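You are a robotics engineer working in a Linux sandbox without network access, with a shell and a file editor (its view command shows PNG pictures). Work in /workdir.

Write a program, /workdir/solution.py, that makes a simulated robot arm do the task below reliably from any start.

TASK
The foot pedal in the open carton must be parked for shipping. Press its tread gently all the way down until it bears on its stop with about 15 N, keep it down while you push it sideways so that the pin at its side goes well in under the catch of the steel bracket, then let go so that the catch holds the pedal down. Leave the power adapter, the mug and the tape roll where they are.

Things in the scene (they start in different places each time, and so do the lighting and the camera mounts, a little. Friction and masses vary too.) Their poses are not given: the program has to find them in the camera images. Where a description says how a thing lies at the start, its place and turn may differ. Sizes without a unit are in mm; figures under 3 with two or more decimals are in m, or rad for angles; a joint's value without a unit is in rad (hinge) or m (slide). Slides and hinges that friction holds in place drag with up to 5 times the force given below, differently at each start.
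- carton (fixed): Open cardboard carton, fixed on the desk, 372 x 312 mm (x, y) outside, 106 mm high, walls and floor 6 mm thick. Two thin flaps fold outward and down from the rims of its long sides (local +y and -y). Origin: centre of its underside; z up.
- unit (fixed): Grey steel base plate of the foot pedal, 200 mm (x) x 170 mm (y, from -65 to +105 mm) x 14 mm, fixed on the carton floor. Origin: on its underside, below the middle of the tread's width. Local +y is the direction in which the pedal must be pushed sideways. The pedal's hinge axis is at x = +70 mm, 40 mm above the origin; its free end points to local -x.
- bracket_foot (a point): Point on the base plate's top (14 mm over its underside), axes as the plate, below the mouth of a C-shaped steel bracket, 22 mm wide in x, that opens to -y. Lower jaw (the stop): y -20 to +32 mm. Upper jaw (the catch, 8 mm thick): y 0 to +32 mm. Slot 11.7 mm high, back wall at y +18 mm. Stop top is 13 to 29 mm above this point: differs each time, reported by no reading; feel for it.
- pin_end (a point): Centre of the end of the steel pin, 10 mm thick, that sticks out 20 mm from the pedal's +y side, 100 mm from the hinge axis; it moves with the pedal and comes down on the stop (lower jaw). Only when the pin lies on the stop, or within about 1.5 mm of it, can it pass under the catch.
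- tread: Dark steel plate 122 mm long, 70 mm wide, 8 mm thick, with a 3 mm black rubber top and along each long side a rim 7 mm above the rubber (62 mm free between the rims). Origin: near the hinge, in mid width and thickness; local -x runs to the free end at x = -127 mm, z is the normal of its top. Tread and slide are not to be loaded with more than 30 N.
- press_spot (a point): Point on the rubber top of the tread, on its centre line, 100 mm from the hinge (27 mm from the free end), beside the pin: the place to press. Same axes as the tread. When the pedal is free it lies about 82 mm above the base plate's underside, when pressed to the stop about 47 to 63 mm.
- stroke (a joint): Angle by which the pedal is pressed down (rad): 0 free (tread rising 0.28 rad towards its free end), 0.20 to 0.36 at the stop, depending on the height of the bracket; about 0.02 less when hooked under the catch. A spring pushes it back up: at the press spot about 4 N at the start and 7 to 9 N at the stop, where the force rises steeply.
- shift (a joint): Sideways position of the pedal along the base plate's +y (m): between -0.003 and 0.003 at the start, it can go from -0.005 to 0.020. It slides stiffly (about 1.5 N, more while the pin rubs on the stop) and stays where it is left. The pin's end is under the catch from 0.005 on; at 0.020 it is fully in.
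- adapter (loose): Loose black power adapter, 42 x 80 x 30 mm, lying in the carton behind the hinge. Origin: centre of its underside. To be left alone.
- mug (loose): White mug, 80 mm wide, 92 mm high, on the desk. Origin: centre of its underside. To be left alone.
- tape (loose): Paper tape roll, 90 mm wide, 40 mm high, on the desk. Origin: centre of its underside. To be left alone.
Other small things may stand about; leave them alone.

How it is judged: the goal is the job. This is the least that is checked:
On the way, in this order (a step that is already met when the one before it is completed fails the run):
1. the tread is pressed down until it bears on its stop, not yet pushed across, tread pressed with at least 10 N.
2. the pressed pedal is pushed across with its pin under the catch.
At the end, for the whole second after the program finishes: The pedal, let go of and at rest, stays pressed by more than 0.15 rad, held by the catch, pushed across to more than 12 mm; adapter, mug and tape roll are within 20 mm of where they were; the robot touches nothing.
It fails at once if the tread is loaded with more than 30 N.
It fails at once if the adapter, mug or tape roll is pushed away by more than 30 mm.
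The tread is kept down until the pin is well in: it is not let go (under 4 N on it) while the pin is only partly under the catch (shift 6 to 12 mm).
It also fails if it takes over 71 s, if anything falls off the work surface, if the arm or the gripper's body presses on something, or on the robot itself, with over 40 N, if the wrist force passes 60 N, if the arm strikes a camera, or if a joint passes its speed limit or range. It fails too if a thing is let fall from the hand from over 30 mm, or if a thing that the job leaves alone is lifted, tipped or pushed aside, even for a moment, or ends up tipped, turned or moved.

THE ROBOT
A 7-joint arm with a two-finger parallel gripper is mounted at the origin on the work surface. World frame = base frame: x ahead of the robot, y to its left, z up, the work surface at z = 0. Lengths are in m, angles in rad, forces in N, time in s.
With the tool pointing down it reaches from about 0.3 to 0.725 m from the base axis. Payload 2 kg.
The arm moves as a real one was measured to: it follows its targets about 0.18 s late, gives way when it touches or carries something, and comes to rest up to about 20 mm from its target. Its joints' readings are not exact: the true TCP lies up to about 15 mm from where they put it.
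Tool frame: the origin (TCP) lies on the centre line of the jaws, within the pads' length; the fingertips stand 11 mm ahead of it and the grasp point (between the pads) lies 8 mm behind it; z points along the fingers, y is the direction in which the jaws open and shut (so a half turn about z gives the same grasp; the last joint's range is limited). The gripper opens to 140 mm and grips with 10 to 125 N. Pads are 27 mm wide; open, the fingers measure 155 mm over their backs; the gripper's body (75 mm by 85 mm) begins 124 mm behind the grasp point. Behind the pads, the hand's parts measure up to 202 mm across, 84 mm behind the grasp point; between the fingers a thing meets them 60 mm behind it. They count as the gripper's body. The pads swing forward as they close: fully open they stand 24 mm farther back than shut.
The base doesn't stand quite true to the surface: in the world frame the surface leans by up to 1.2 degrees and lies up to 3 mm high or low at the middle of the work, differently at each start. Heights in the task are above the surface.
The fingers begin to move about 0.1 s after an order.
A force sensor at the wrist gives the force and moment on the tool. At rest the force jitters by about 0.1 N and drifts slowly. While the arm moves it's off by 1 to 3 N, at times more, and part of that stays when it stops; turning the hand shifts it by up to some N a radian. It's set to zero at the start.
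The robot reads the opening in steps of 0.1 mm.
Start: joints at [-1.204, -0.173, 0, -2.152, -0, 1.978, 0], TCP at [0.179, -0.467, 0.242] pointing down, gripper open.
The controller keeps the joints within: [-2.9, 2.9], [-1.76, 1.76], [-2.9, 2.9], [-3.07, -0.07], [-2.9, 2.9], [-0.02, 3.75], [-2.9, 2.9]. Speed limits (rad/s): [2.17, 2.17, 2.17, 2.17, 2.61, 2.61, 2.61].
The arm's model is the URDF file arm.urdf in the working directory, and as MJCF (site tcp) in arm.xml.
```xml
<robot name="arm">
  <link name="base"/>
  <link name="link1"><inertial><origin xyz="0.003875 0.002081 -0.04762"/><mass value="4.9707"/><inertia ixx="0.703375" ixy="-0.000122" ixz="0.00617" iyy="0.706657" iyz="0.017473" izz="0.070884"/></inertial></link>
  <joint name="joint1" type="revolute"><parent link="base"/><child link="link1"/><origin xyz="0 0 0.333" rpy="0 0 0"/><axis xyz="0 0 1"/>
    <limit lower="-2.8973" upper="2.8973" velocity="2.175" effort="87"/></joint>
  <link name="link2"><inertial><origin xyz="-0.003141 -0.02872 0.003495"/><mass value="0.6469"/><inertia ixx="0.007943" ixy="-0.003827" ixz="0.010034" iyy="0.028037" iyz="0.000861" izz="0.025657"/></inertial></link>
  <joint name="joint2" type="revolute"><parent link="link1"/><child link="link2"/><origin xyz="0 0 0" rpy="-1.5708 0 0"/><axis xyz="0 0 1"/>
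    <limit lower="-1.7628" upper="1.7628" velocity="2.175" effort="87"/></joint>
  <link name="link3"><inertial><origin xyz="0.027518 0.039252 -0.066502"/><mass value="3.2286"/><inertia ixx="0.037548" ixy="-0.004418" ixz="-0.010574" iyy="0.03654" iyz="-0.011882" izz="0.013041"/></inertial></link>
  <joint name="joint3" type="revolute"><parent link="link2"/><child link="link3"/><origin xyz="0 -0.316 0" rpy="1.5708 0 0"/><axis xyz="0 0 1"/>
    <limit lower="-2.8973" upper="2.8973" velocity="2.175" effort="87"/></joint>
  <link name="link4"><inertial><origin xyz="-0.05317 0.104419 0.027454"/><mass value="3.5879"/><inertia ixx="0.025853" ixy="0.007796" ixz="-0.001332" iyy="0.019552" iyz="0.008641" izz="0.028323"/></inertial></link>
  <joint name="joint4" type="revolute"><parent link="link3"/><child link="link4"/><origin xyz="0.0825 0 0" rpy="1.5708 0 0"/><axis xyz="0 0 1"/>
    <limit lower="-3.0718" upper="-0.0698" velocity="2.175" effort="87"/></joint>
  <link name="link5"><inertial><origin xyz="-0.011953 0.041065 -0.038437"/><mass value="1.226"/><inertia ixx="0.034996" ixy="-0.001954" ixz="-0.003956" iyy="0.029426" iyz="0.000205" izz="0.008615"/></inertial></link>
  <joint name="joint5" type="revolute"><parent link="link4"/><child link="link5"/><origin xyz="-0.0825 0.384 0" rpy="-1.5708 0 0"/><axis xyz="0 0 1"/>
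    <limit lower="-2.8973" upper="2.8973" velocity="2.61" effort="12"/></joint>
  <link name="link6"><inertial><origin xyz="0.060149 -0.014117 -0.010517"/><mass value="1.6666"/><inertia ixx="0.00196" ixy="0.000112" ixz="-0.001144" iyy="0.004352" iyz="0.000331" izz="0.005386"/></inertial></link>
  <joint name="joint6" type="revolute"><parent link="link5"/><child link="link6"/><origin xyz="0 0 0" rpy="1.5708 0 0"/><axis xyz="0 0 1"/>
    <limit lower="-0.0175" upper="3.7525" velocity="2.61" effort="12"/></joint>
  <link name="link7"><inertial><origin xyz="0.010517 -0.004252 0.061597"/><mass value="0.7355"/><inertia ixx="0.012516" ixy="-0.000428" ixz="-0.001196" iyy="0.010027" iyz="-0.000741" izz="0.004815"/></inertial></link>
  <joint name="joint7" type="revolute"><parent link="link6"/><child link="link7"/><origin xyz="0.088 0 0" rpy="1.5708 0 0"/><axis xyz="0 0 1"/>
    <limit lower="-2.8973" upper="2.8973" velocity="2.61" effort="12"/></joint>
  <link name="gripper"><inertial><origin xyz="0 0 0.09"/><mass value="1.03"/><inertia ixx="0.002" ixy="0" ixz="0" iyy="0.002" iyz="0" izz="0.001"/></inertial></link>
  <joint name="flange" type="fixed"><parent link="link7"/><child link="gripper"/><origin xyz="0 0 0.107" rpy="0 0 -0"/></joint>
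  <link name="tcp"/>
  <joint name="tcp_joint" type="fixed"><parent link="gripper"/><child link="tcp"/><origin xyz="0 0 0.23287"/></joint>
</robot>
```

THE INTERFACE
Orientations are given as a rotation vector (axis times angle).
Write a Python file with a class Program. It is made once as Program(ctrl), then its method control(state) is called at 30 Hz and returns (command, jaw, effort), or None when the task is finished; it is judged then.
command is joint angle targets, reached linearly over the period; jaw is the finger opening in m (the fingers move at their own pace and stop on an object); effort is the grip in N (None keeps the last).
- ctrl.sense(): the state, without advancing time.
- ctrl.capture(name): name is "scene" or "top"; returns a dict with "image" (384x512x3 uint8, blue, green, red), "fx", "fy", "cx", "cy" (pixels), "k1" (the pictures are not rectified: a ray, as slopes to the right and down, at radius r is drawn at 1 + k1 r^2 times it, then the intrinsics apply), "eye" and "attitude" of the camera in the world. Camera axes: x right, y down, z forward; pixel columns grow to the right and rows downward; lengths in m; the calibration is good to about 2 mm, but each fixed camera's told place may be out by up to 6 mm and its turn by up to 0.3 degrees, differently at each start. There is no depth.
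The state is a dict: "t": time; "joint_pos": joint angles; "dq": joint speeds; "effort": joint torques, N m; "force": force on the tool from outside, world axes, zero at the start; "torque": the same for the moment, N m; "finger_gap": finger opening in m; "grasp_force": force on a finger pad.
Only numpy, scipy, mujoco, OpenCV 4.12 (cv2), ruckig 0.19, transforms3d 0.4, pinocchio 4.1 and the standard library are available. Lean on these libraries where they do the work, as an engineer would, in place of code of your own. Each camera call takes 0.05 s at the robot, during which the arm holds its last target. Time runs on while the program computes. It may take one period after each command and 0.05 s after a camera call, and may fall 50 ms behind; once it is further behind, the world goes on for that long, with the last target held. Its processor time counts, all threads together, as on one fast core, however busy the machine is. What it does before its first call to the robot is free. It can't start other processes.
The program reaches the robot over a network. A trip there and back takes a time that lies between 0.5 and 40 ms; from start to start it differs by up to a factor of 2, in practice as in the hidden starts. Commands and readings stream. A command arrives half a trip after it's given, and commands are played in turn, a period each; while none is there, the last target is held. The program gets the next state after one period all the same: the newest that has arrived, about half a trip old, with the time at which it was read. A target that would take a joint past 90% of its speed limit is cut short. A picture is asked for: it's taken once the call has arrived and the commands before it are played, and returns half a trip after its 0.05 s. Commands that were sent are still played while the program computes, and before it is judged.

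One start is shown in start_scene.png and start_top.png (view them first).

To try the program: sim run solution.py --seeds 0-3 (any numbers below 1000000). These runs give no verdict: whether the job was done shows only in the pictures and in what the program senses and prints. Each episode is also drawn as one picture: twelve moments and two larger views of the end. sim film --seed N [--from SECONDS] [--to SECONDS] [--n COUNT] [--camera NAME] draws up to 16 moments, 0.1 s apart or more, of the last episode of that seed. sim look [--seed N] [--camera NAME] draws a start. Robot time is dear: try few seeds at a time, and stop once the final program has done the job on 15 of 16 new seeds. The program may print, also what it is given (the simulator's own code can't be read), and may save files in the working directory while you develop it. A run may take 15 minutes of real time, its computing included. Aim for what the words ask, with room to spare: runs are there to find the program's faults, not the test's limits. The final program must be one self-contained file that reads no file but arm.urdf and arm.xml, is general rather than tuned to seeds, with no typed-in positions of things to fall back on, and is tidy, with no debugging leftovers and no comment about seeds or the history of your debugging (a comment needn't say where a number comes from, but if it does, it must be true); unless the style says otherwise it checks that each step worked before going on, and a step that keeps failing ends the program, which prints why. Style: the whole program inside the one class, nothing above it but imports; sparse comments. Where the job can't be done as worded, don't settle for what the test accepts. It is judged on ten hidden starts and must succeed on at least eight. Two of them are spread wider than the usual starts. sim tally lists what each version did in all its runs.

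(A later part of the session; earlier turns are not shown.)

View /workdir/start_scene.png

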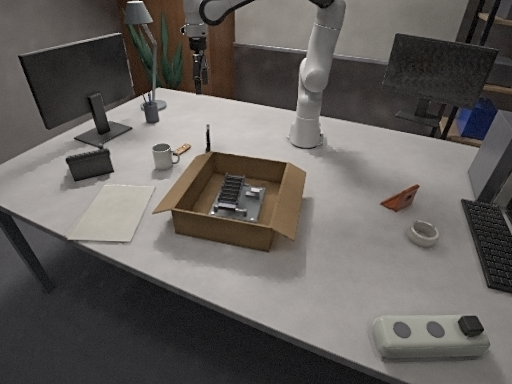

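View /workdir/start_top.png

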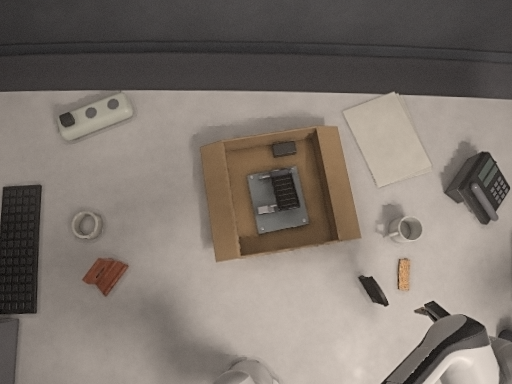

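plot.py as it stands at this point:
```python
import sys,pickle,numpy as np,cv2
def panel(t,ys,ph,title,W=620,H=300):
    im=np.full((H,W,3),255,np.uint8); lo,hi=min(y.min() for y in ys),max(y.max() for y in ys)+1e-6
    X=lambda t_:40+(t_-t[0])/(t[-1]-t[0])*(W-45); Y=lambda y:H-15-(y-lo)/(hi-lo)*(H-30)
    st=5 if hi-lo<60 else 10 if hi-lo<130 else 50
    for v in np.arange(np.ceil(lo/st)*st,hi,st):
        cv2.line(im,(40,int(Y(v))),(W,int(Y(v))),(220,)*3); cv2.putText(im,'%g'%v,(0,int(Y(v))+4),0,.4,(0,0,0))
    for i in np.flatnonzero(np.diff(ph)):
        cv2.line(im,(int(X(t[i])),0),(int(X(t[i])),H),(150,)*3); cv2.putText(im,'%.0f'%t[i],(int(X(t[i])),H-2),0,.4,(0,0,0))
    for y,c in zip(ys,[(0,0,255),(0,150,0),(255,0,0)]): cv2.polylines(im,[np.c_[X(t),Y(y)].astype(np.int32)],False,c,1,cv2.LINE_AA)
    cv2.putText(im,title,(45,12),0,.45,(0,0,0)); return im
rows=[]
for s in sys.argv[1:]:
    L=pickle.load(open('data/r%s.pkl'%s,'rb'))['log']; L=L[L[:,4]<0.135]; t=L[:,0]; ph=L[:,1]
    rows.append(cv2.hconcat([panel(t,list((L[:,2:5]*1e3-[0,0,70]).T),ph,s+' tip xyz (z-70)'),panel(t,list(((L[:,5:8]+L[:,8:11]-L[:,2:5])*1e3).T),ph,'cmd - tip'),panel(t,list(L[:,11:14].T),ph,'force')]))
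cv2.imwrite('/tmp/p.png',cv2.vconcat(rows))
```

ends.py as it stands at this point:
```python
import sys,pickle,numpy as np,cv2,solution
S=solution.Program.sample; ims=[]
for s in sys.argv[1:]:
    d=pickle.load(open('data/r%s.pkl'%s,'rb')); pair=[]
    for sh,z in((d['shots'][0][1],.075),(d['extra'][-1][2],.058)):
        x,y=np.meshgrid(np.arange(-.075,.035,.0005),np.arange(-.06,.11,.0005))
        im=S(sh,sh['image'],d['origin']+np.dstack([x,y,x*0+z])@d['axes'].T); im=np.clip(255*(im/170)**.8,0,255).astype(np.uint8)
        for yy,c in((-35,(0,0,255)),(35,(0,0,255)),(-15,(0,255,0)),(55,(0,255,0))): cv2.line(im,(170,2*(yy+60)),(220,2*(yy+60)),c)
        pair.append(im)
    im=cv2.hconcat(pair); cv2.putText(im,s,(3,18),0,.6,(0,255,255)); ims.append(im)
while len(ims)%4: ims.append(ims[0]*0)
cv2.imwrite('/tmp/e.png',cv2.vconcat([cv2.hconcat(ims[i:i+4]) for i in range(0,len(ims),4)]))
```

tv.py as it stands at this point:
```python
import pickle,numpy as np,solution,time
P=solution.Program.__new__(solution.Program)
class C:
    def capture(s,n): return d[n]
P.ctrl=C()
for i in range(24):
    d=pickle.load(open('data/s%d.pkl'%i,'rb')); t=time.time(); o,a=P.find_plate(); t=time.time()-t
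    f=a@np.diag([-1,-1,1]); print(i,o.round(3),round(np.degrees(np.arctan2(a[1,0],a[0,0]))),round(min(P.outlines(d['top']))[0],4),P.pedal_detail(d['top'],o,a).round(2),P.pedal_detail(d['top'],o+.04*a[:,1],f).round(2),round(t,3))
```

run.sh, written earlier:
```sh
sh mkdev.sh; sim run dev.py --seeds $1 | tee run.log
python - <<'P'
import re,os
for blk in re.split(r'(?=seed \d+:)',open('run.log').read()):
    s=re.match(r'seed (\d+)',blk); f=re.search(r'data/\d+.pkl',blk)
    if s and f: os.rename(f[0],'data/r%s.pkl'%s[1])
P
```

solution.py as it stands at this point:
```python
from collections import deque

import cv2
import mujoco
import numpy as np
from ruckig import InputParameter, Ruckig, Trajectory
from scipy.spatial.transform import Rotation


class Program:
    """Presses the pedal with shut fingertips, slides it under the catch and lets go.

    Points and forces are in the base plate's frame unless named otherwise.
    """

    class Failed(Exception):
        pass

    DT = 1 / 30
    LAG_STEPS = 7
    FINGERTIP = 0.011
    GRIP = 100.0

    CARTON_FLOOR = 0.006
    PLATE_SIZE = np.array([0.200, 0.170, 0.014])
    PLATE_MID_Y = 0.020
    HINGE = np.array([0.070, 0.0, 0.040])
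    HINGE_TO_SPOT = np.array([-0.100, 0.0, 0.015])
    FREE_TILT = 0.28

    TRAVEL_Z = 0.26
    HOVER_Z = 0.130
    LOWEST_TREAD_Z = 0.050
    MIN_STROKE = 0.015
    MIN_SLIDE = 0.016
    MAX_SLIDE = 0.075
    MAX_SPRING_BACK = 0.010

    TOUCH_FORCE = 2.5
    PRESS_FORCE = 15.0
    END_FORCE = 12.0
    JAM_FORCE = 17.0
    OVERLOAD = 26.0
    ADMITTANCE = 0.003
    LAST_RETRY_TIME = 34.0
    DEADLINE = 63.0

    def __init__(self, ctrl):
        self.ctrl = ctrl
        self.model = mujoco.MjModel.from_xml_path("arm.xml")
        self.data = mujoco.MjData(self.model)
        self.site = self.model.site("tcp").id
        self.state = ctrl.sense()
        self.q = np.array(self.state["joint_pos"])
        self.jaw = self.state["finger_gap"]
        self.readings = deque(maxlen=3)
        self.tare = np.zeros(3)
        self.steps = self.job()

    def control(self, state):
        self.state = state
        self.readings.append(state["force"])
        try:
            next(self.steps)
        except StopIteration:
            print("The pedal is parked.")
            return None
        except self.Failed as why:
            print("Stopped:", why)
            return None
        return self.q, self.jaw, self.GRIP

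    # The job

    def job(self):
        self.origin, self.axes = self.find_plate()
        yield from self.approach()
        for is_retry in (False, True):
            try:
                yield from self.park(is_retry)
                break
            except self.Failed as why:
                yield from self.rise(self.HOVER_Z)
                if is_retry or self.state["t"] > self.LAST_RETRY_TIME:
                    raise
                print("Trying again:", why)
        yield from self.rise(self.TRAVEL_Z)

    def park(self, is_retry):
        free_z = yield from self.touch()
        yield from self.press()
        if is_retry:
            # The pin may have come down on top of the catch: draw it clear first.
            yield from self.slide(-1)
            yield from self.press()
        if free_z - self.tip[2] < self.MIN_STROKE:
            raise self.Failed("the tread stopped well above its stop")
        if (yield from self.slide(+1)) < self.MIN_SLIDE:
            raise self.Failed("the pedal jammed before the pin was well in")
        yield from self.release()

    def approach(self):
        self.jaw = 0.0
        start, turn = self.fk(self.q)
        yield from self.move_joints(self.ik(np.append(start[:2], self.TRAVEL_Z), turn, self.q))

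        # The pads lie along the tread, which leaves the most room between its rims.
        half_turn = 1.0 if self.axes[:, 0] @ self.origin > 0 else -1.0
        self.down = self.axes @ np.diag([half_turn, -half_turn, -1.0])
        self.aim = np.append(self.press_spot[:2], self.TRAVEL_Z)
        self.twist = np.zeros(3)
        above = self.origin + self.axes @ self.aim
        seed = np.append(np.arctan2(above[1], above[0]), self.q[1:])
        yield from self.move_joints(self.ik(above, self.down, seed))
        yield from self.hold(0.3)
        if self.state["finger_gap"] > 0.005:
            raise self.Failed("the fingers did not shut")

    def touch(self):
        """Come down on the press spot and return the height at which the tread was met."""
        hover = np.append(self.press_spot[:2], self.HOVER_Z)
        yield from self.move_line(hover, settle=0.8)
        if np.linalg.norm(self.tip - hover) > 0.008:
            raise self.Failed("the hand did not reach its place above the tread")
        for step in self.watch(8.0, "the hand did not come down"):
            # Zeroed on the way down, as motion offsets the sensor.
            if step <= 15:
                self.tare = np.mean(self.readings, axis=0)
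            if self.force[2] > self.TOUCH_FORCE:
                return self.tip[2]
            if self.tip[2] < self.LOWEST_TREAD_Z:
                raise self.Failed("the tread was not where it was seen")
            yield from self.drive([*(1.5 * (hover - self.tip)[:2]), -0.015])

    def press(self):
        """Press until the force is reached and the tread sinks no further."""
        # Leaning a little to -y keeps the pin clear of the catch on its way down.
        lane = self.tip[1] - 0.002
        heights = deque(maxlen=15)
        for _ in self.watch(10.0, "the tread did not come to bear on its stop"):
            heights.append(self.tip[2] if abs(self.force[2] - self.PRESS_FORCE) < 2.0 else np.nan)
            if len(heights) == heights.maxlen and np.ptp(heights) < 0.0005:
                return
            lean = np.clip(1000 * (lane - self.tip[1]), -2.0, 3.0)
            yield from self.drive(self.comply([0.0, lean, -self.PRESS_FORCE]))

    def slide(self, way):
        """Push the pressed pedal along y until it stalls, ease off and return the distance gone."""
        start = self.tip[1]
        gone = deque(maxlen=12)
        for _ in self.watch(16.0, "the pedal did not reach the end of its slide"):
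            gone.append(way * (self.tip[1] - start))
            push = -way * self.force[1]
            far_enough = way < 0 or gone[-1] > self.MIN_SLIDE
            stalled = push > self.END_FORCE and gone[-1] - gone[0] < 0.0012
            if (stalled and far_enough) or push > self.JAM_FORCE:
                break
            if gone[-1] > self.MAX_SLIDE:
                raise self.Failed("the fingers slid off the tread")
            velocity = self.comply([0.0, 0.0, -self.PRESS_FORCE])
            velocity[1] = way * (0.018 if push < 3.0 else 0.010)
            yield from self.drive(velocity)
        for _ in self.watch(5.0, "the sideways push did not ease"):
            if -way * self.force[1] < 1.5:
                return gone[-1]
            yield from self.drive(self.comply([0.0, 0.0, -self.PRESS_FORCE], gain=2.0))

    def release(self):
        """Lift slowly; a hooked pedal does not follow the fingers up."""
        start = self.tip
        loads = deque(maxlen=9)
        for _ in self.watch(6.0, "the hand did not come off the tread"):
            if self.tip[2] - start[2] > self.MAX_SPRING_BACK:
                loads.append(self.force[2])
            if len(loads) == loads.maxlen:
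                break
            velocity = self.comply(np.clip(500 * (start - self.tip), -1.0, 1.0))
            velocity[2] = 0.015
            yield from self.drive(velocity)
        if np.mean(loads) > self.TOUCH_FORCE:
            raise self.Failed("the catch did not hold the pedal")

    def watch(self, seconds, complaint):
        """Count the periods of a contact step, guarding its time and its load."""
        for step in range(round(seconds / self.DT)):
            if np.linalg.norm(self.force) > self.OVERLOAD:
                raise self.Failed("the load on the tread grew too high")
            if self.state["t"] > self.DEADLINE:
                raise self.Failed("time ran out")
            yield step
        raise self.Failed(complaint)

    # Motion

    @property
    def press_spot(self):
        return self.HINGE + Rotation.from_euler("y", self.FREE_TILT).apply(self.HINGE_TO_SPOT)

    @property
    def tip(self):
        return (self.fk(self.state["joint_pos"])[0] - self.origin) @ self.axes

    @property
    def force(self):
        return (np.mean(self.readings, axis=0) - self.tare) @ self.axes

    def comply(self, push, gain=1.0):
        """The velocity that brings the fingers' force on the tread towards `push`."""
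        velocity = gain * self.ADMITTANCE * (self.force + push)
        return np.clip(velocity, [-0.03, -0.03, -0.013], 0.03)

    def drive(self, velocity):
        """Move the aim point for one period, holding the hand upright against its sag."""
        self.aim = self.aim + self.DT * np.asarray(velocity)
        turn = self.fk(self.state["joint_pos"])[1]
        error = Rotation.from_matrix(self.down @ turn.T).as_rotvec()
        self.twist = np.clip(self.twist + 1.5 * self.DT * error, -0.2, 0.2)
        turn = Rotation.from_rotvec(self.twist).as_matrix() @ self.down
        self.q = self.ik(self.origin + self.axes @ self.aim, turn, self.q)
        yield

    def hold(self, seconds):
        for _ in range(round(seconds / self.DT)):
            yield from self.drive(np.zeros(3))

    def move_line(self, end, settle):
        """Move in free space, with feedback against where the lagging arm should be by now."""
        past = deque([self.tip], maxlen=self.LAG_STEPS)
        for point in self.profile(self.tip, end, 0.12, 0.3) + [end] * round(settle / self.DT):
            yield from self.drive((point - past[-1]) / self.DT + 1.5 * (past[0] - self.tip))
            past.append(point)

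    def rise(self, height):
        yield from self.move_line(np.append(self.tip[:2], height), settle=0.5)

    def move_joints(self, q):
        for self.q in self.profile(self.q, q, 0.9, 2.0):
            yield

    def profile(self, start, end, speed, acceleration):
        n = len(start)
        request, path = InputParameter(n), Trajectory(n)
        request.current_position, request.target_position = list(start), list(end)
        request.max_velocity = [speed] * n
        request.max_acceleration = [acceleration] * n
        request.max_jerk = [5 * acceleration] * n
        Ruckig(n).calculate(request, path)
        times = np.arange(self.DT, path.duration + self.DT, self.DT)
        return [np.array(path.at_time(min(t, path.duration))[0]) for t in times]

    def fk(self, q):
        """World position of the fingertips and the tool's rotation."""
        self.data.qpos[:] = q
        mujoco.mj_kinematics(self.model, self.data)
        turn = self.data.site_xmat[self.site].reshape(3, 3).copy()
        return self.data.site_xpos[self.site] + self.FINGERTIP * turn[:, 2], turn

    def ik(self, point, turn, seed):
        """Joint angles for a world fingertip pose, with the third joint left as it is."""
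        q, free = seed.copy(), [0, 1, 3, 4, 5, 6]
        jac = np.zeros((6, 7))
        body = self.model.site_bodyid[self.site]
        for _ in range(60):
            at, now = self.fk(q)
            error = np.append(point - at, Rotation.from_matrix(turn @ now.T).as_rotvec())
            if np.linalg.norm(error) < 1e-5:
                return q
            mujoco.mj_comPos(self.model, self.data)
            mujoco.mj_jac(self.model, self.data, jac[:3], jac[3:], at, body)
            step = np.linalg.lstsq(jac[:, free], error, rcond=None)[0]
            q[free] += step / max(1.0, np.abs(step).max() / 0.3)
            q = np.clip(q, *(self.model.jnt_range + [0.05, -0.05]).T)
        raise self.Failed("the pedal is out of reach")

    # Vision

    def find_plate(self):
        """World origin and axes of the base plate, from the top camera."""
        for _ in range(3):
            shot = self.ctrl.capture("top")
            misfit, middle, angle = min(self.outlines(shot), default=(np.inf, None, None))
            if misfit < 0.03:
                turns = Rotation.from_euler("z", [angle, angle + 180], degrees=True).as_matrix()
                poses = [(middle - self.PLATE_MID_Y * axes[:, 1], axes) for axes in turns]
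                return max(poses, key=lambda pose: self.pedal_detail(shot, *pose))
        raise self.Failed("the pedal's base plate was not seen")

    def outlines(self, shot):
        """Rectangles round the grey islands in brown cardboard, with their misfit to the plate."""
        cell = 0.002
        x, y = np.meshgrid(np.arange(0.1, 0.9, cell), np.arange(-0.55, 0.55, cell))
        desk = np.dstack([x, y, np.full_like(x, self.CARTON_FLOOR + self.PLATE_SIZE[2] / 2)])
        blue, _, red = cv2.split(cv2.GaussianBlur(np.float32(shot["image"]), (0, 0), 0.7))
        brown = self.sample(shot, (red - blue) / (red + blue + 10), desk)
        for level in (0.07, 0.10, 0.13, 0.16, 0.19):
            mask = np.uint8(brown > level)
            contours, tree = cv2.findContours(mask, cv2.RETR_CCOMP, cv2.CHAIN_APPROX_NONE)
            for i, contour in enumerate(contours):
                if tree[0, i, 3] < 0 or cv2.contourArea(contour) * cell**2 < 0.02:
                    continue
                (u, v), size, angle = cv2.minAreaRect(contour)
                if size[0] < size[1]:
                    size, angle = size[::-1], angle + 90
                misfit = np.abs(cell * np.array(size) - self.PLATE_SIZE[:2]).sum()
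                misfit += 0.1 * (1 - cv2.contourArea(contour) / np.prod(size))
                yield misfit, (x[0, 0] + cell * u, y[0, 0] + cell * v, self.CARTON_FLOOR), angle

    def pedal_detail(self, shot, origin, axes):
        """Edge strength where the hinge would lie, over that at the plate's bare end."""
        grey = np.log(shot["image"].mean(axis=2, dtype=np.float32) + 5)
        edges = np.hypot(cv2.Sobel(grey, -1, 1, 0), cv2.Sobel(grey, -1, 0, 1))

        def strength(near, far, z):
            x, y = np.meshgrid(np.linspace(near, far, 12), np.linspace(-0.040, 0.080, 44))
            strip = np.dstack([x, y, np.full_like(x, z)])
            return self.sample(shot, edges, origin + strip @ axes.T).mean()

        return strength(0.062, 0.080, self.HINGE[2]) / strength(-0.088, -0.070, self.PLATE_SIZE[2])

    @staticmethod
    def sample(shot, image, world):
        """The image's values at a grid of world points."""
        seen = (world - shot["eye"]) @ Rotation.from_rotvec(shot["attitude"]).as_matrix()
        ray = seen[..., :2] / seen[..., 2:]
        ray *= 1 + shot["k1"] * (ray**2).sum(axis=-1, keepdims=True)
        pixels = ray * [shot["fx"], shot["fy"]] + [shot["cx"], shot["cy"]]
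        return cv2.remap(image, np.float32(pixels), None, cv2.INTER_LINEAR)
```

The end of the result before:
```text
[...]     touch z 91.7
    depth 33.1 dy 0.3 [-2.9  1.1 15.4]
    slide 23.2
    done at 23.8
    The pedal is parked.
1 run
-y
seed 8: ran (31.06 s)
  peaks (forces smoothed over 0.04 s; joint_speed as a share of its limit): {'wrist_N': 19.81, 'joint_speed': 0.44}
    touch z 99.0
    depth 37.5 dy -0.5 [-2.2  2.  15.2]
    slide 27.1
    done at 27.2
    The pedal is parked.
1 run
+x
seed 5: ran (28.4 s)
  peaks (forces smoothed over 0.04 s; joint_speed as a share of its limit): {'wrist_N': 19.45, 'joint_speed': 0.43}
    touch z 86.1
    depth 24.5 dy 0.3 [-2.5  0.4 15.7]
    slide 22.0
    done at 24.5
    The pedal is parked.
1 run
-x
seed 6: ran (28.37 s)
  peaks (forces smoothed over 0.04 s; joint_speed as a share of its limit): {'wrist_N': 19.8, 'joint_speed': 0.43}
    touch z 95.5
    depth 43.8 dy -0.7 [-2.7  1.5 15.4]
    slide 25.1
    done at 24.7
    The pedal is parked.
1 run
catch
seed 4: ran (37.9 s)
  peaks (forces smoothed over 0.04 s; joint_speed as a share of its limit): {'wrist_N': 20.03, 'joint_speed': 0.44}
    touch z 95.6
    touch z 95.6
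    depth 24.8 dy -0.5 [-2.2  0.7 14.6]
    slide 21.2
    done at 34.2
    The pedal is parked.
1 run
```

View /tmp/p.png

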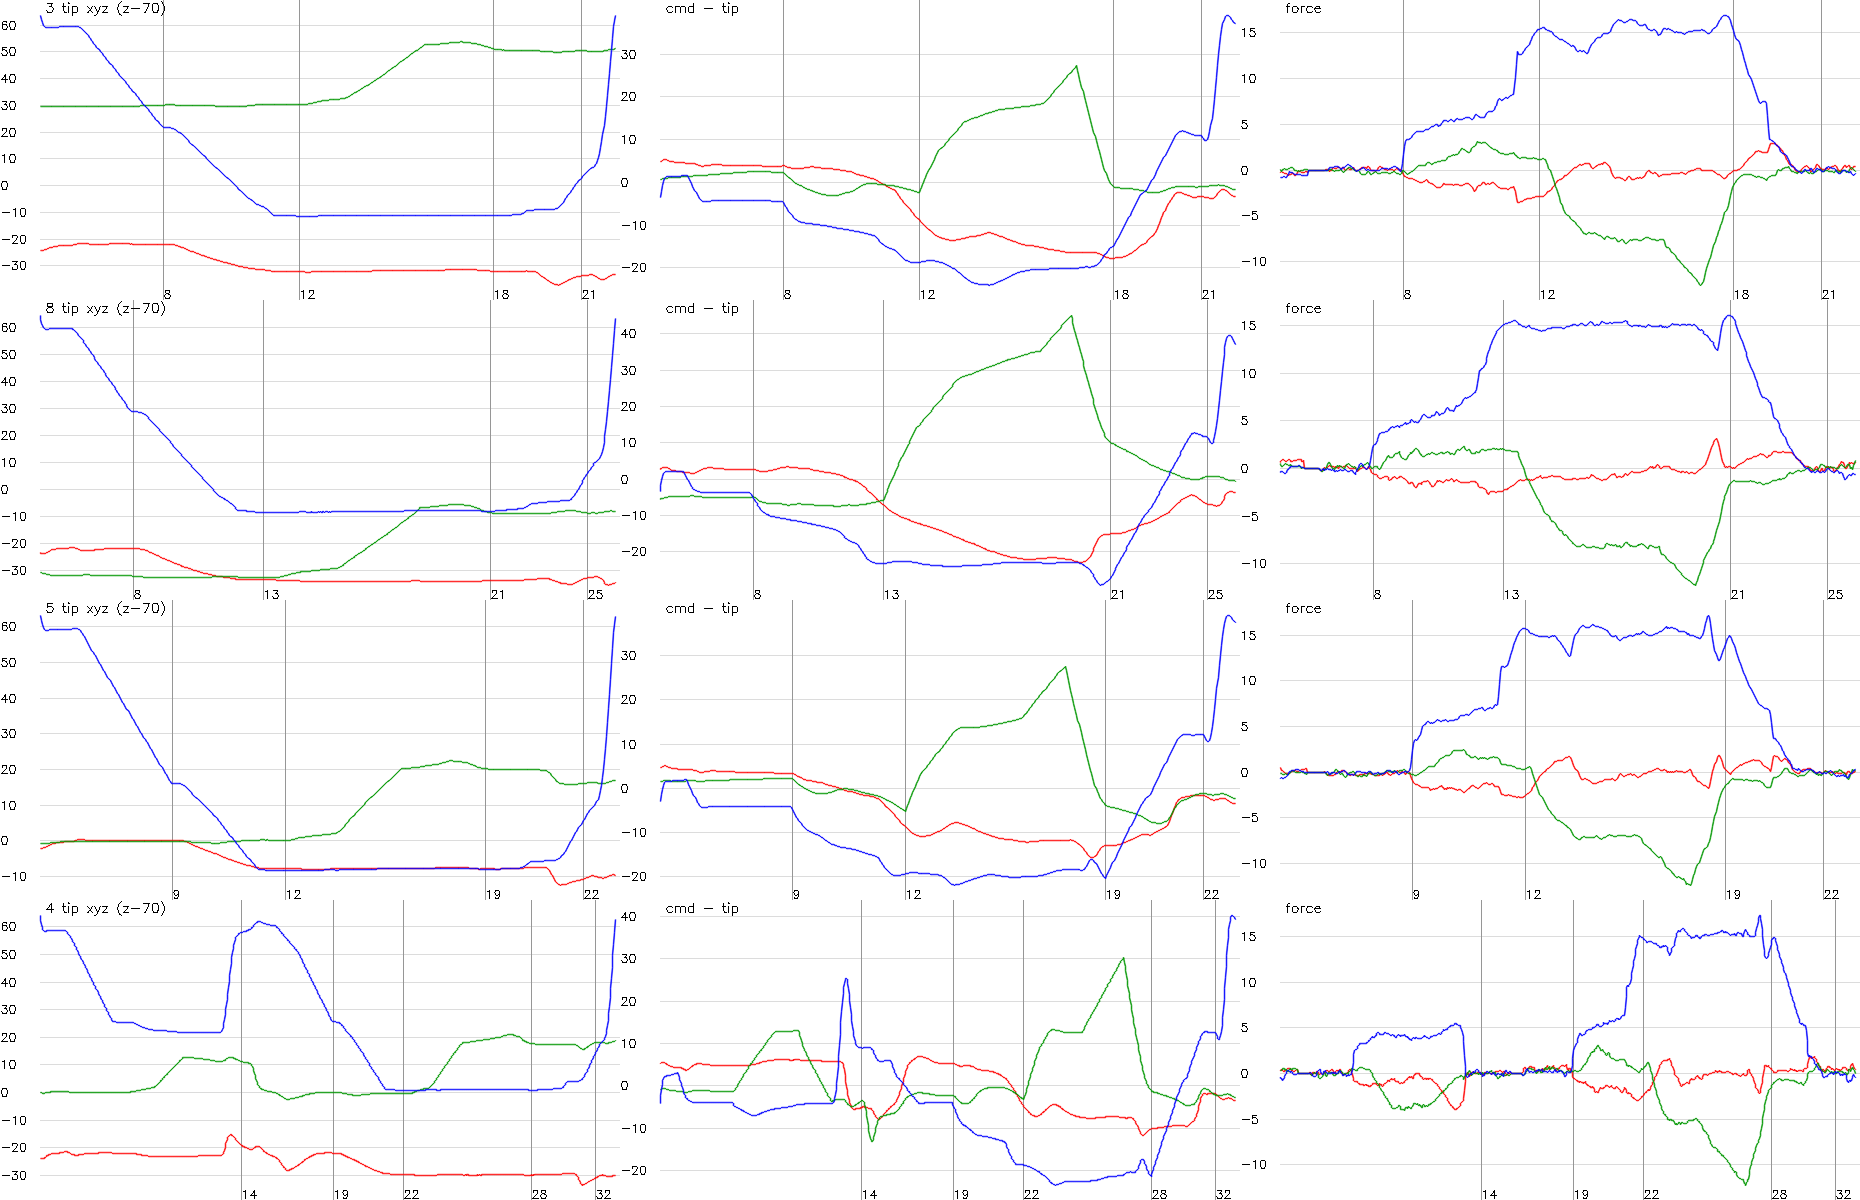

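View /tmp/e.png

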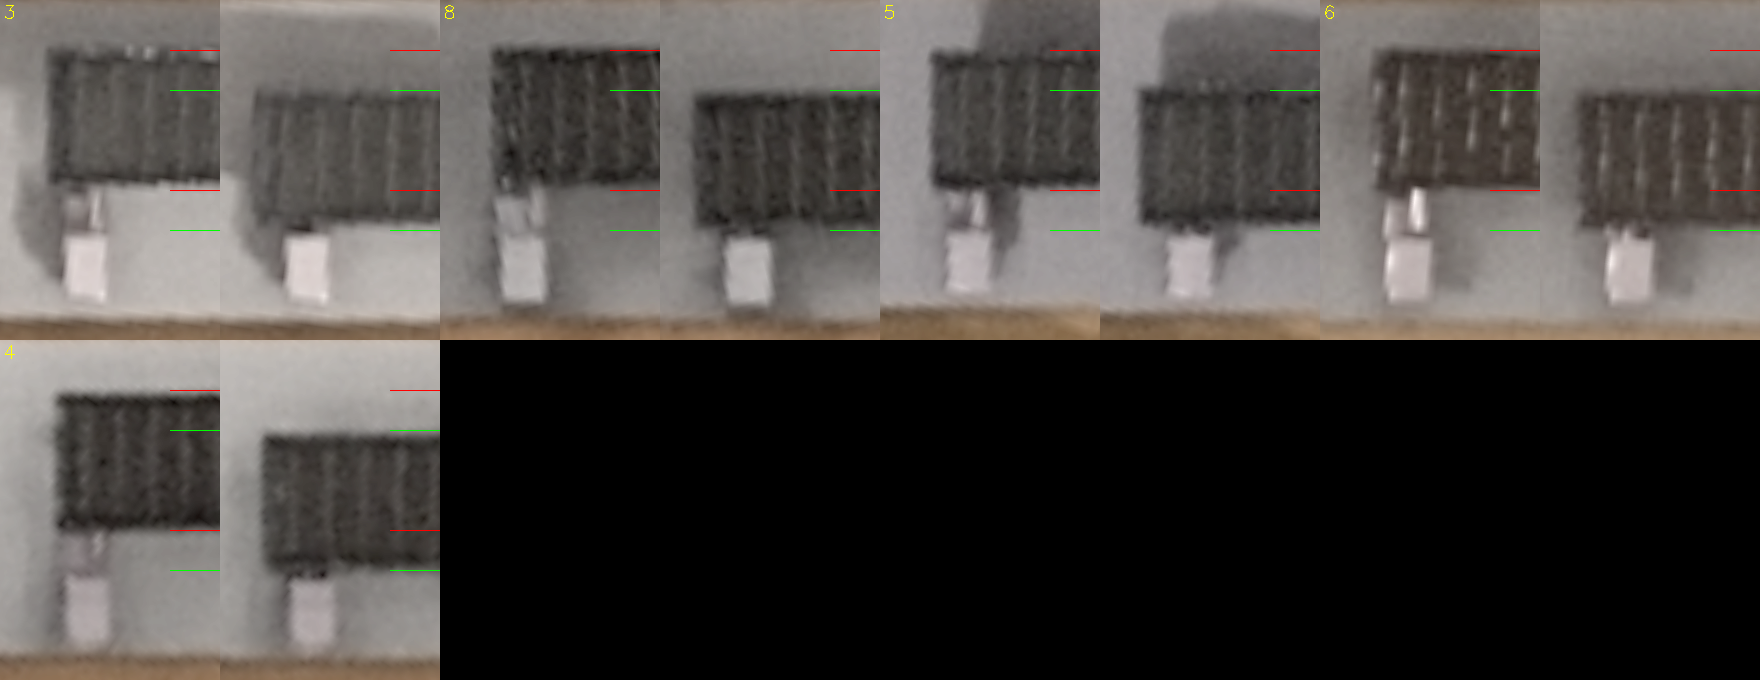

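```bash
cd /workdir; cp devtail0.py devtail.py; cat >> devtail.py <<E
    def park(s,r):
        if not r:
            z=yield from s.touch(); y=s.tip[1]
            while s.tip[1]-y<0.036:
                yield from s.drive([0,0.018,np.clip(1.0*(z-0.002-s.tip[2])+0.0,-.01,.01)])
            while s.force[1]<-1: yield from s.drive([0,-.02,0])
            yield from s.rise(s.HOVER_Z)
        yield from Base.park(s,r)
E
sh run.sh 4 | grep -v -e drawn -e data/ -e printed;  cp devtail0.py devtail.py; python plot.py 4; python ends.py 4; python -c "
import cv2;a=cv2.imread('/tmp/p.png');b=cv2.imread('/tmp/e.png');cv2.imwrite('/tmp/p.png',cv2.vconcat([a,cv2.copyMakeBorder(b,0,0,0,100,0)]))"
```

View /tmp/p.png

```text
seed 4: stopped at 19.58 s: the force at the wrist passed 60 N (19.58 s)
  peaks (forces smoothed over 0.04 s; joint_speed as a share of its limit): {'wrist_N': 60.05, 'joint_speed': 0.43}
    touch z 95.6
1 run
```

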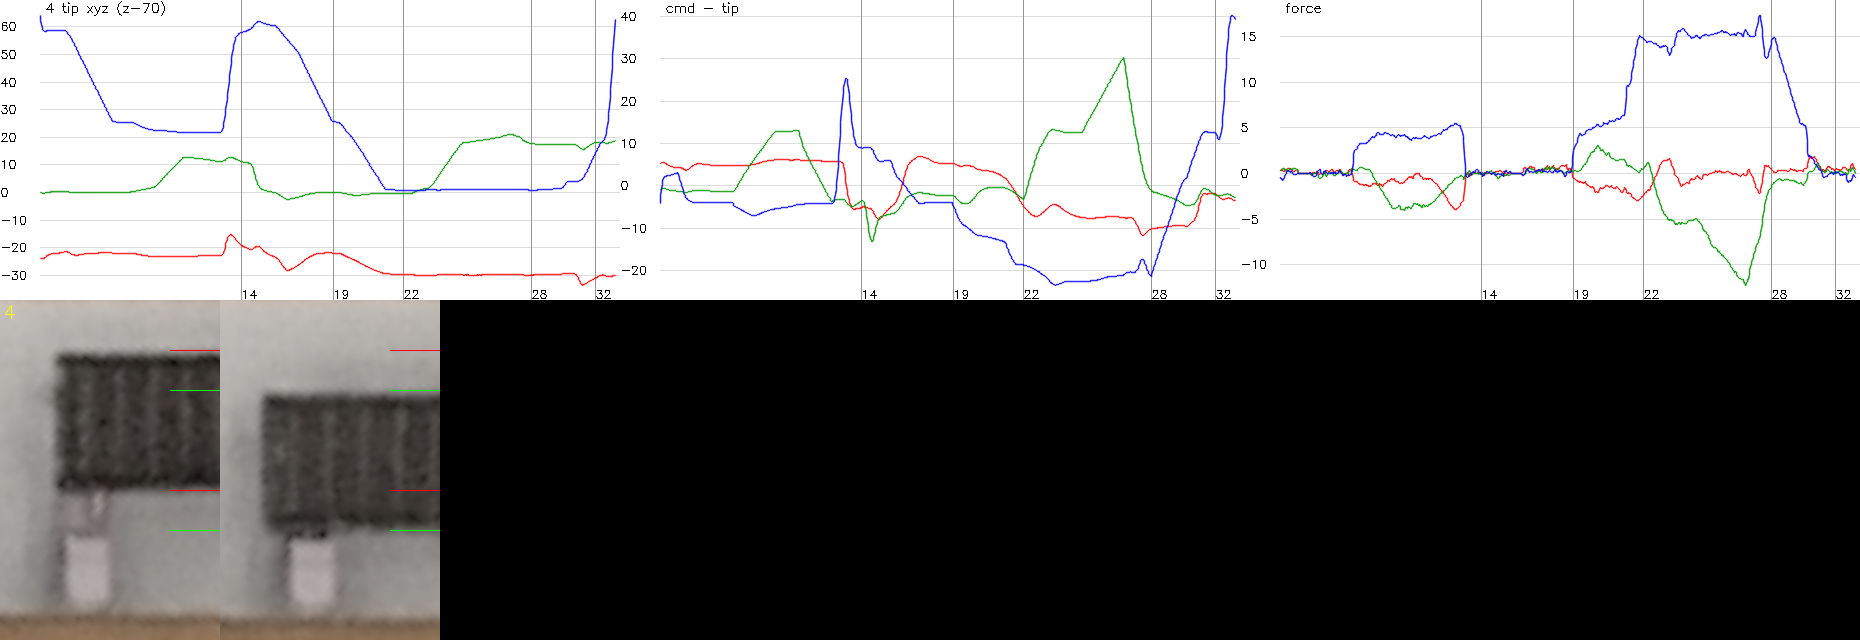

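```bash
cd /workdir; cp devtail0.py devtail.py; cat >> devtail.py <<E
    def park(s,r):
        if not r:
            z=yield from s.touch(); y=s.tip[1]
            while s.tip[1]-y<0.036 and s.force[1]>-11:
                yield from s.drive([0,0.02,np.clip(1.0*(z-0.003-s.tip[2])+0.0,-.01,.01)])
            while s.force[1]<-1: yield from s.drive([0,-.03,0])
            s.LAST_RETRY_TIME=45; s.DEADLINE=70
            yield from s.rise(s.HOVER_Z)
        yield from Base.park(s,r)
E
sh run.sh 6 | grep -v -e drawn -e data/ -e printed;  cp devtail0.py devtail.py; python plot.py 6; python ends.py 6; python -c "
import cv2;a=cv2.imread('/tmp/p.png');b=cv2.imread('/tmp/e.png');cv2.imwrite('/tmp/p.png',cv2.vconcat([a,cv2.copyMakeBorder(b,0,0,0,100,0)]))"
```

View /tmp/p.png

```text
seed 6: ran (61.43 s)
  peaks (forces smoothed over 0.04 s; joint_speed as a share of its limit): {'wrist_N': 20.01, 'joint_speed': 0.43}
    touch z 95.4
    touch z 95.4
    depth 18.2 dy -0.5 [-2.8  2.2 15. ]
    slide 18.3
    Trying again: the catch did not hold the pedal
    touch z 95.4
    depth 18.3 dy -0.7 [-2.6  1.6 14.6]
    slide 33.0
    depth 40.3 dy 0.2 [-0.2  0.2 15. ]
    slide 29.4
    done at 57.8
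    The pedal is parked.
1 run
```

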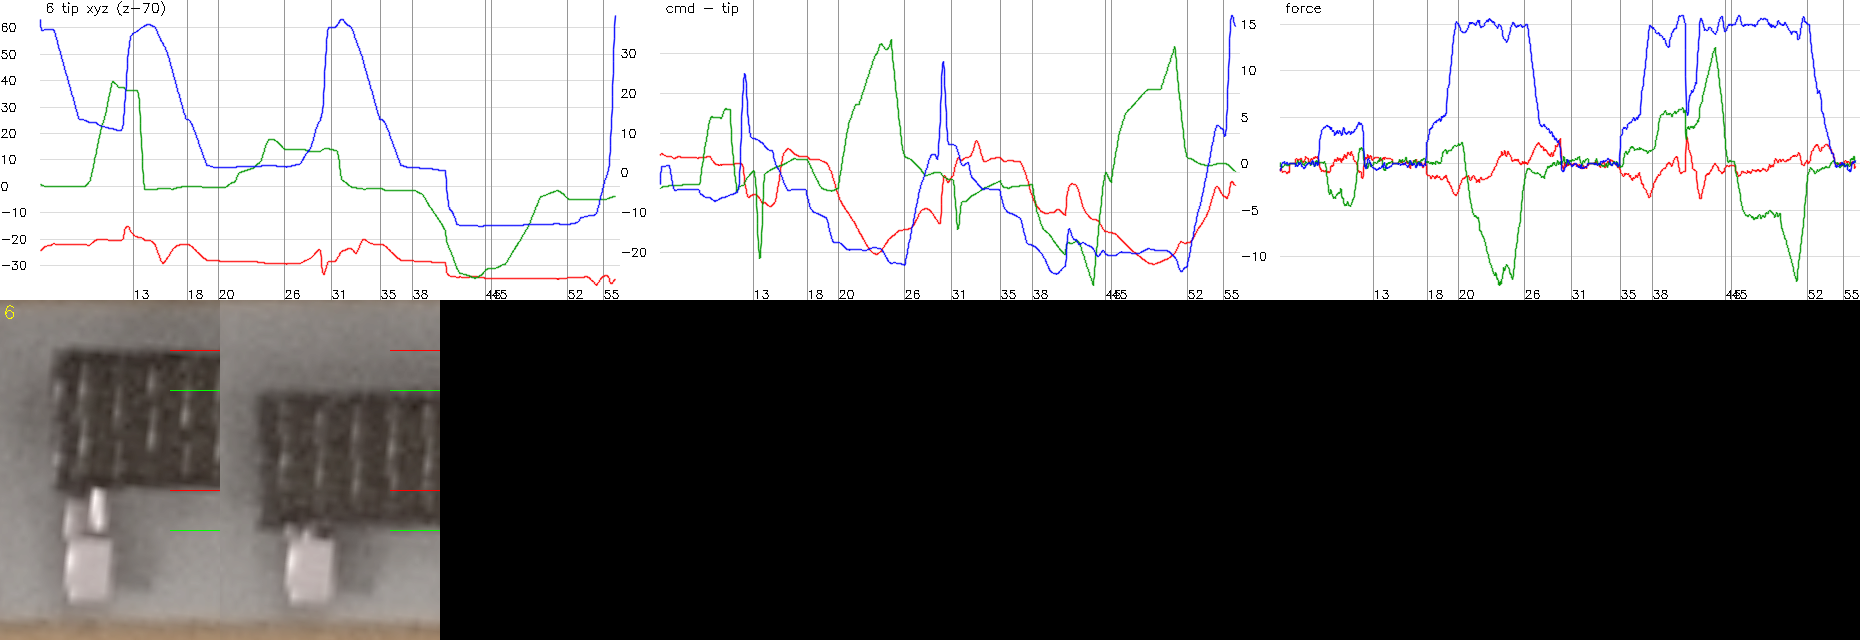

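```bash
cd /workdir; python - <<'E'
s=open('solution.py').read()
s=s.replace("""        self.origin, self.axes = self.find_plate()
""","""        home = self.q
        self.origin, self.axes = self.find_plate()
""").replace("""        yield from self.rise(self.TRAVEL_Z)

""","""        yield from self.rise(self.TRAVEL_Z)
        yield from self.move_joints(home)

""").replace("LAST_RETRY_TIME = 34.0","LAST_RETRY_TIME = 32.0").replace("DEADLINE = 63.0","DEADLINE = 61.0").replace("for level in (0.07, 0.10, 0.13, 0.16, 0.19):","for level in np.linspace(0.04, 0.22, 7):")
open('solution.py','w').write(s)
E
python tv.py | awk '{print $(NF-4),$(NF-3)}' | tr '\n' ';'; echo; sim run solution.py --seeds 1000-1015 | tee final.log | grep -v printed
```

```text
-8 0.0067;33 0.0075;-49 0.006;-7 0.0043;-29 0.0059;-17 0.008;-5 0.0066;-9 0.0079;15 0.0049;30 0.0064;-25 0.0053;-35 0.0071;-12 0.0065;-10 0.0089;27 0.0031;-26 0.004;-21 0.0058;-4 0.0087;-22 0.0068;-13 0.007;-18 0.0074;-18 0.0055;17 0.0054;0 0.0038;
seed 1000: ran (31.17 s)
  peaks (forces smoothed over 0.04 s; joint_speed as a share of its limit): {'wrist_N': 20.03, 'joint_speed': 0.44}
    The pedal is parked.
seed 1001: ran (29.36 s)
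  peaks (forces smoothed over 0.04 s; joint_speed as a share of its limit): {'wrist_N': 19.13, 'joint_speed': 0.43}
    The pedal is parked.
seed 1002: ran (26.89 s)
  peaks (forces smoothed over 0.04 s; joint_speed as a share of its limit): {'wrist_N': 19.09, 'joint_speed': 0.43}
    The pedal is parked.
seed 1003: ran (29.06 s)
  peaks (forces smoothed over 0.04 s; joint_speed as a share of its limit): {'wrist_N': 19.2, 'joint_speed': 0.44}
    The pedal is parked.
seed 1004: ran (27.62 s)
  peaks (forces smoothed over 0.04 s; joint_speed as a share of its limit): {'wrist_N': 20.27, 'joint_speed': 0.43}
    The pedal is parked.
seed 1005: ran (29.61 s)
  peaks (forces smoothed over 0.04 s; joint_speed as a share of its limit): {'wrist_N': 19.3, 'joint_speed': 0.44}
    The pedal is parked.
seed 1006: ran (28.84 s)
  peaks (forces smoothed over 0.04 s; joint_speed as a share of its limit): {'wrist_N': 19.93, 'joint_speed': 0.43}
    The pedal is parked.
seed 1007: ran (27.04 s)
  peaks (forces smoothed over 0.04 s; joint_speed as a share of its limit): {'wrist_N': 19.62, 'joint_speed': 0.43}
    The pedal is parked.
seed 1008: ran (29.17 s)
  peaks (forces smoothed over 0.04 s; joint_speed as a share of its limit): {'wrist_N': 18.93, 'joint_speed': 0.43}
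    The pedal is parked.
seed 1009: ran (27.52 s)
  peaks (forces smoothed over 0.04 s; joint_speed as a share of its limit): {'wrist_N': 19.24, 'joint_speed': 0.43}
    The pedal is parked.
seed 1010: ran (30.02 s)
  peaks (forces smoothed over 0.04 s; joint_speed as a share of its limit): {'wrist_N': 19.39, 'joint_speed': 0.44}
    The pedal is parked.
seed 1011: ran (28.84 s)
  peaks (forces smoothed over 0.04 s; joint_speed as a share of its limit): {'wrist_N': 19.69, 'joint_speed': 0.44}
    The pedal is parked.
seed 1012: ran (29.56 s)
  peaks (forces smoothed over 0.04 s; joint_speed as a share of its limit): {'wrist_N': 20.42, 'joint_speed': 0.43}
    The pedal is parked.
seed 1013: ran (28.14 s)
  peaks (forces smoothed over 0.04 s; joint_speed as a share of its limit): {'wrist_N': 19.46, 'joint_speed': 0.44}
    The pedal is parked.
seed 1014: ran (28.92 s)
  peaks (forces smoothed over 0.04 s; joint_speed as a share of its limit): {'wrist_N': 19.7, 'joint_speed': 0.43}
    The pedal is parked.
seed 1015: ran (29.64 s)
  peaks (forces smoothed over 0.04 s; joint_speed as a share of its limit): {'wrist_N': 19.6, 'joint_speed': 0.44}
    The pedal is parked.
seed 1000 drawn, picture: /workdir/pics/film_58_1000.png
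seed 1001 drawn, picture: /workdir/pics/film_58_1001.png
seed 1002 drawn, picture: /workdir/pics/film_58_1002.png
seed 1003 drawn, picture: /workdir/pics/film_58_1003.png
seed 1004 drawn, picture: /workdir/pics/film_58_1004.png
seed 1005 drawn, picture: /workdir/pics/film_58_1005.png
seed 1006 drawn, picture: /workdir/pics/film_58_1006.png
seed 1007 drawn, picture: /workdir/pics/film_58_1007.png
seed 1008 drawn, picture: /workdir/pics/film_58_1008.png
seed 1009 drawn, picture: /workdir/pics/film_58_1009.png
seed 1010 drawn, picture: /workdir/pics/film_58_1010.png
seed 1011 drawn, picture: /workdir/pics/film_58_1011.png
seed 1012 drawn, picture: /workdir/pics/film_58_1012.png
seed 1013 drawn, picture: /workdir/pics/film_58_1013.png
seed 1014 drawn, picture: /workdir/pics/film_58_1014.png
seed 1015 drawn, picture: /workdir/pics/film_58_1015.png
16 run
```

```bash
cd /workdir; python - <<'E'
import cv2,numpy as np
ims=[]
for s in range(1000,1016):
    im=cv2.imread('pics/film_58_%d.png'%s)[675:]; row=[]
    for v,r in((im[:,:600],45),(im[:,600:],45)):
        f=cv2.GaussianBlur(v.astype(np.float32),(0,0),1); m=np.uint8((f[...,2]-f[...,0])/(f[...,2]+f[...,0]+10)>.15); m[:110]*=np.uint8(len(row)==0)
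        n,l,st,c=cv2.connectedComponentsWithStats(m); k=1+st[1:,4].argmax(); x,y=c[k].astype(int); y-=8*len(row)
        row.append(np.clip(255*(cv2.resize(v[y-r:y+r,x-r:x+r],(240,240),interpolation=cv2.INTER_CUBIC)/200)**.75,0,255).astype(np.uint8))
    o=cv2.hconcat(row); cv2.putText(o,str(s),(3,16),0,.5,(0,255,255)); ims.append(o)
cv2.imwrite('/tmp/e.png',cv2.vconcat([cv2.hconcat(ims[i:i+4]) for i in range(0,16,4)]))
E
sim tally | tail -30; mkdir -p dev_files; mv dev.py devtail*.py grab.* vis.py tv.py show.py plot.py ends.py *.sh run.log final.log data dev_files/; rm -rf __pycache__; ls
```

View /tmp/e.png

View /workdir/pics/film_58_1012.png

```text
version 1, grab.py: 24 runs, on seeds 0-23; peak wrist force 0 N, highest fall 0 mm, largest shift of a thing to be left alone 0 mm
version 2, dev.py: 3 runs, on seeds 0-2; peak wrist force 21 N, highest fall 0 mm, largest shift of a thing to be left alone 0 mm
version 3, dev.py: 8 runs, on seeds 1-8; peak wrist force 20 N, highest fall 0 mm, largest shift of a thing to be left alone 0 mm
version 4, dev.py: 1 runs, on seeds 3; peak wrist force 20 N, highest fall 0 mm, largest shift of a thing to be left alone 0 mm
version 5, dev.py: 1 runs, on seeds 8; peak wrist force 20 N, highest fall 0 mm, largest shift of a thing to be left alone 0 mm
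version 6, dev.py: 1 runs, on seeds 5; peak wrist force 19 N, highest fall 0 mm, largest shift of a thing to be left alone 0 mm
version 7, dev.py: 1 runs, on seeds 6; peak wrist force 20 N, highest fall 0 mm, largest shift of a thing to be left alone 0 mm
version 8, dev.py: 1 runs, on seeds 4; peak wrist force 20 N, highest fall 0 mm, largest shift of a thing to be left alone 0 mm
version 9, dev.py: 1 runs, on seeds 4; peak wrist force 60 N, highest fall 0 mm, largest shift of a thing to be left alone 0 mm
version 10, dev.py: 1 runs, on seeds 6; peak wrist force 20 N, highest fall 0 mm, largest shift of a thing to be left alone 0 mm
version 11, solution.py as it stands: 16 runs, on seeds 1000-1015; peak wrist force 20 N, highest fall 0 mm, largest shift of a thing to be left alone 0 mm
arm.urdf
arm.xml
dev_files
pics
solution.py
start_scene.png
start_top.png
```

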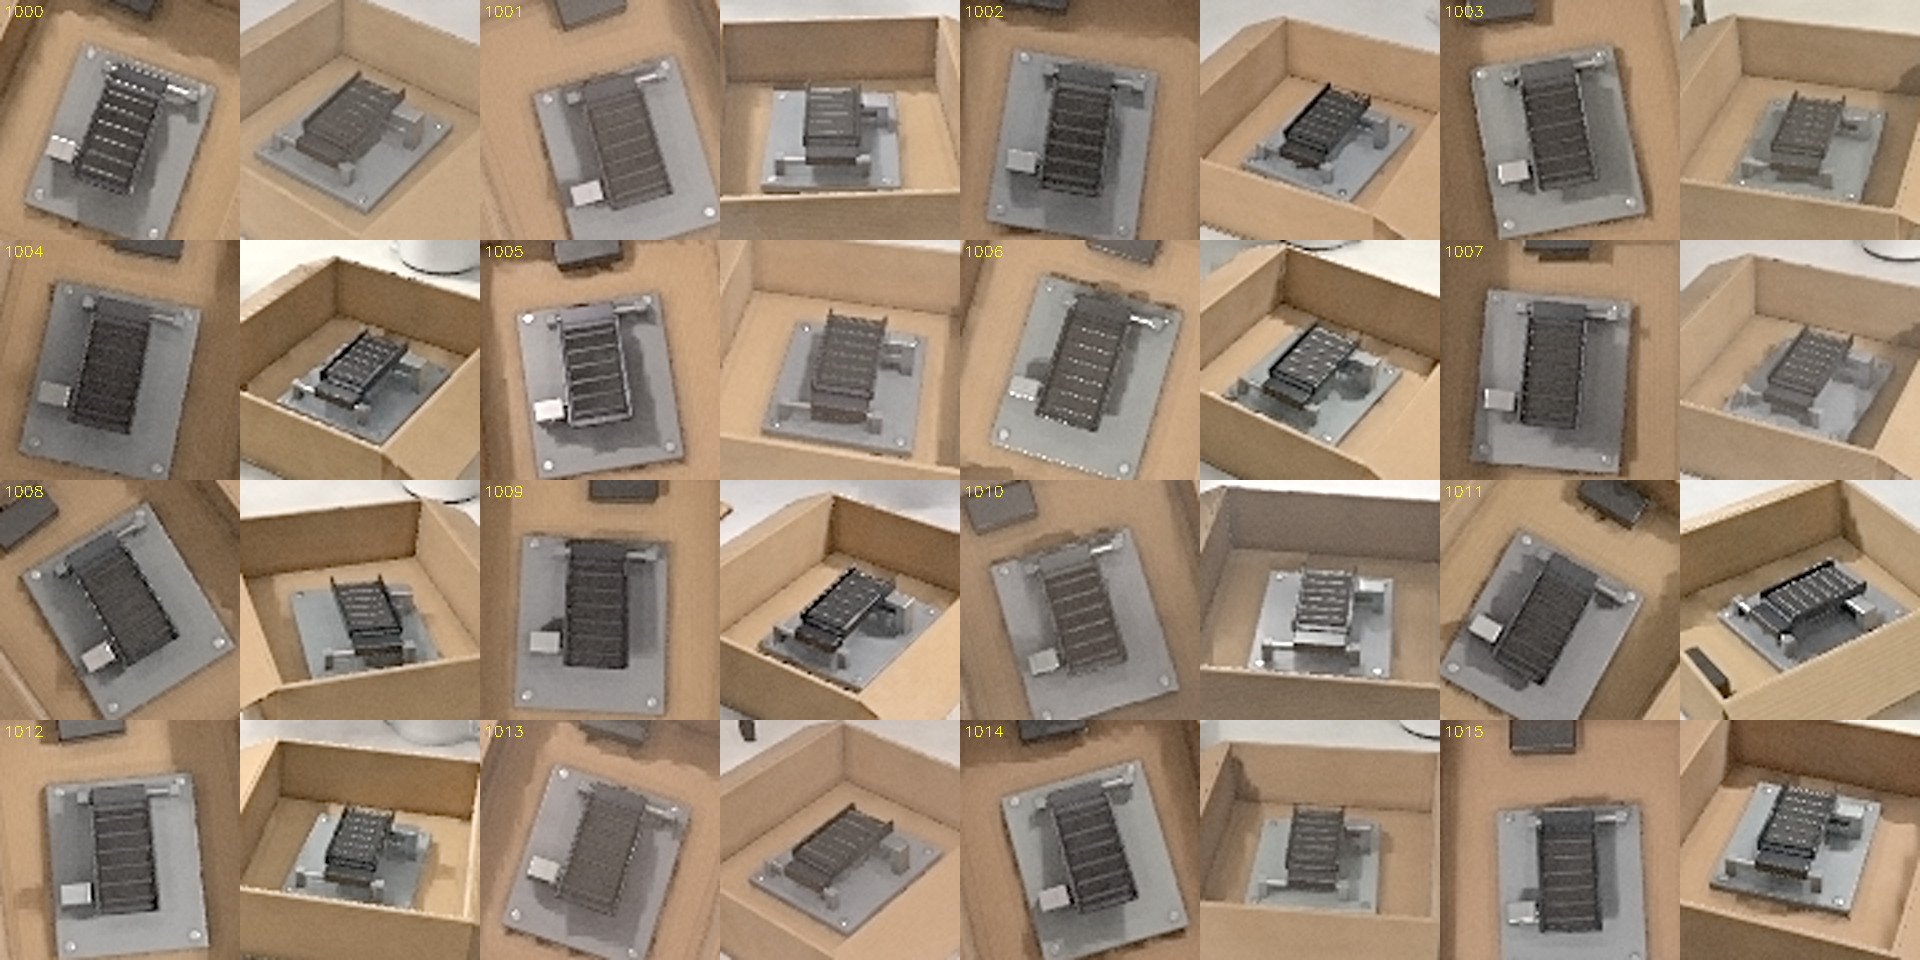

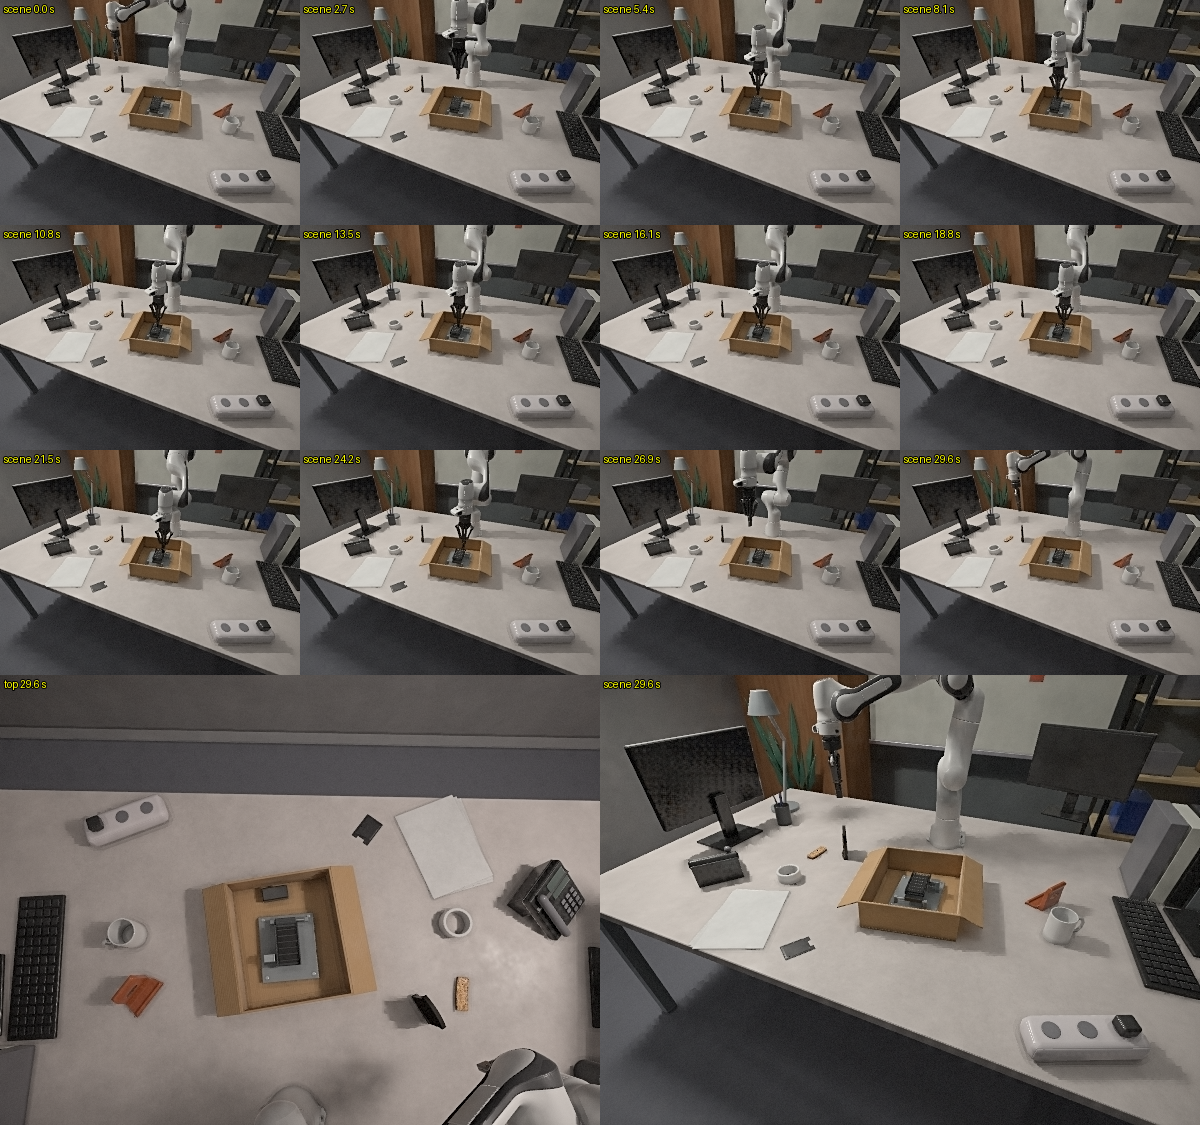

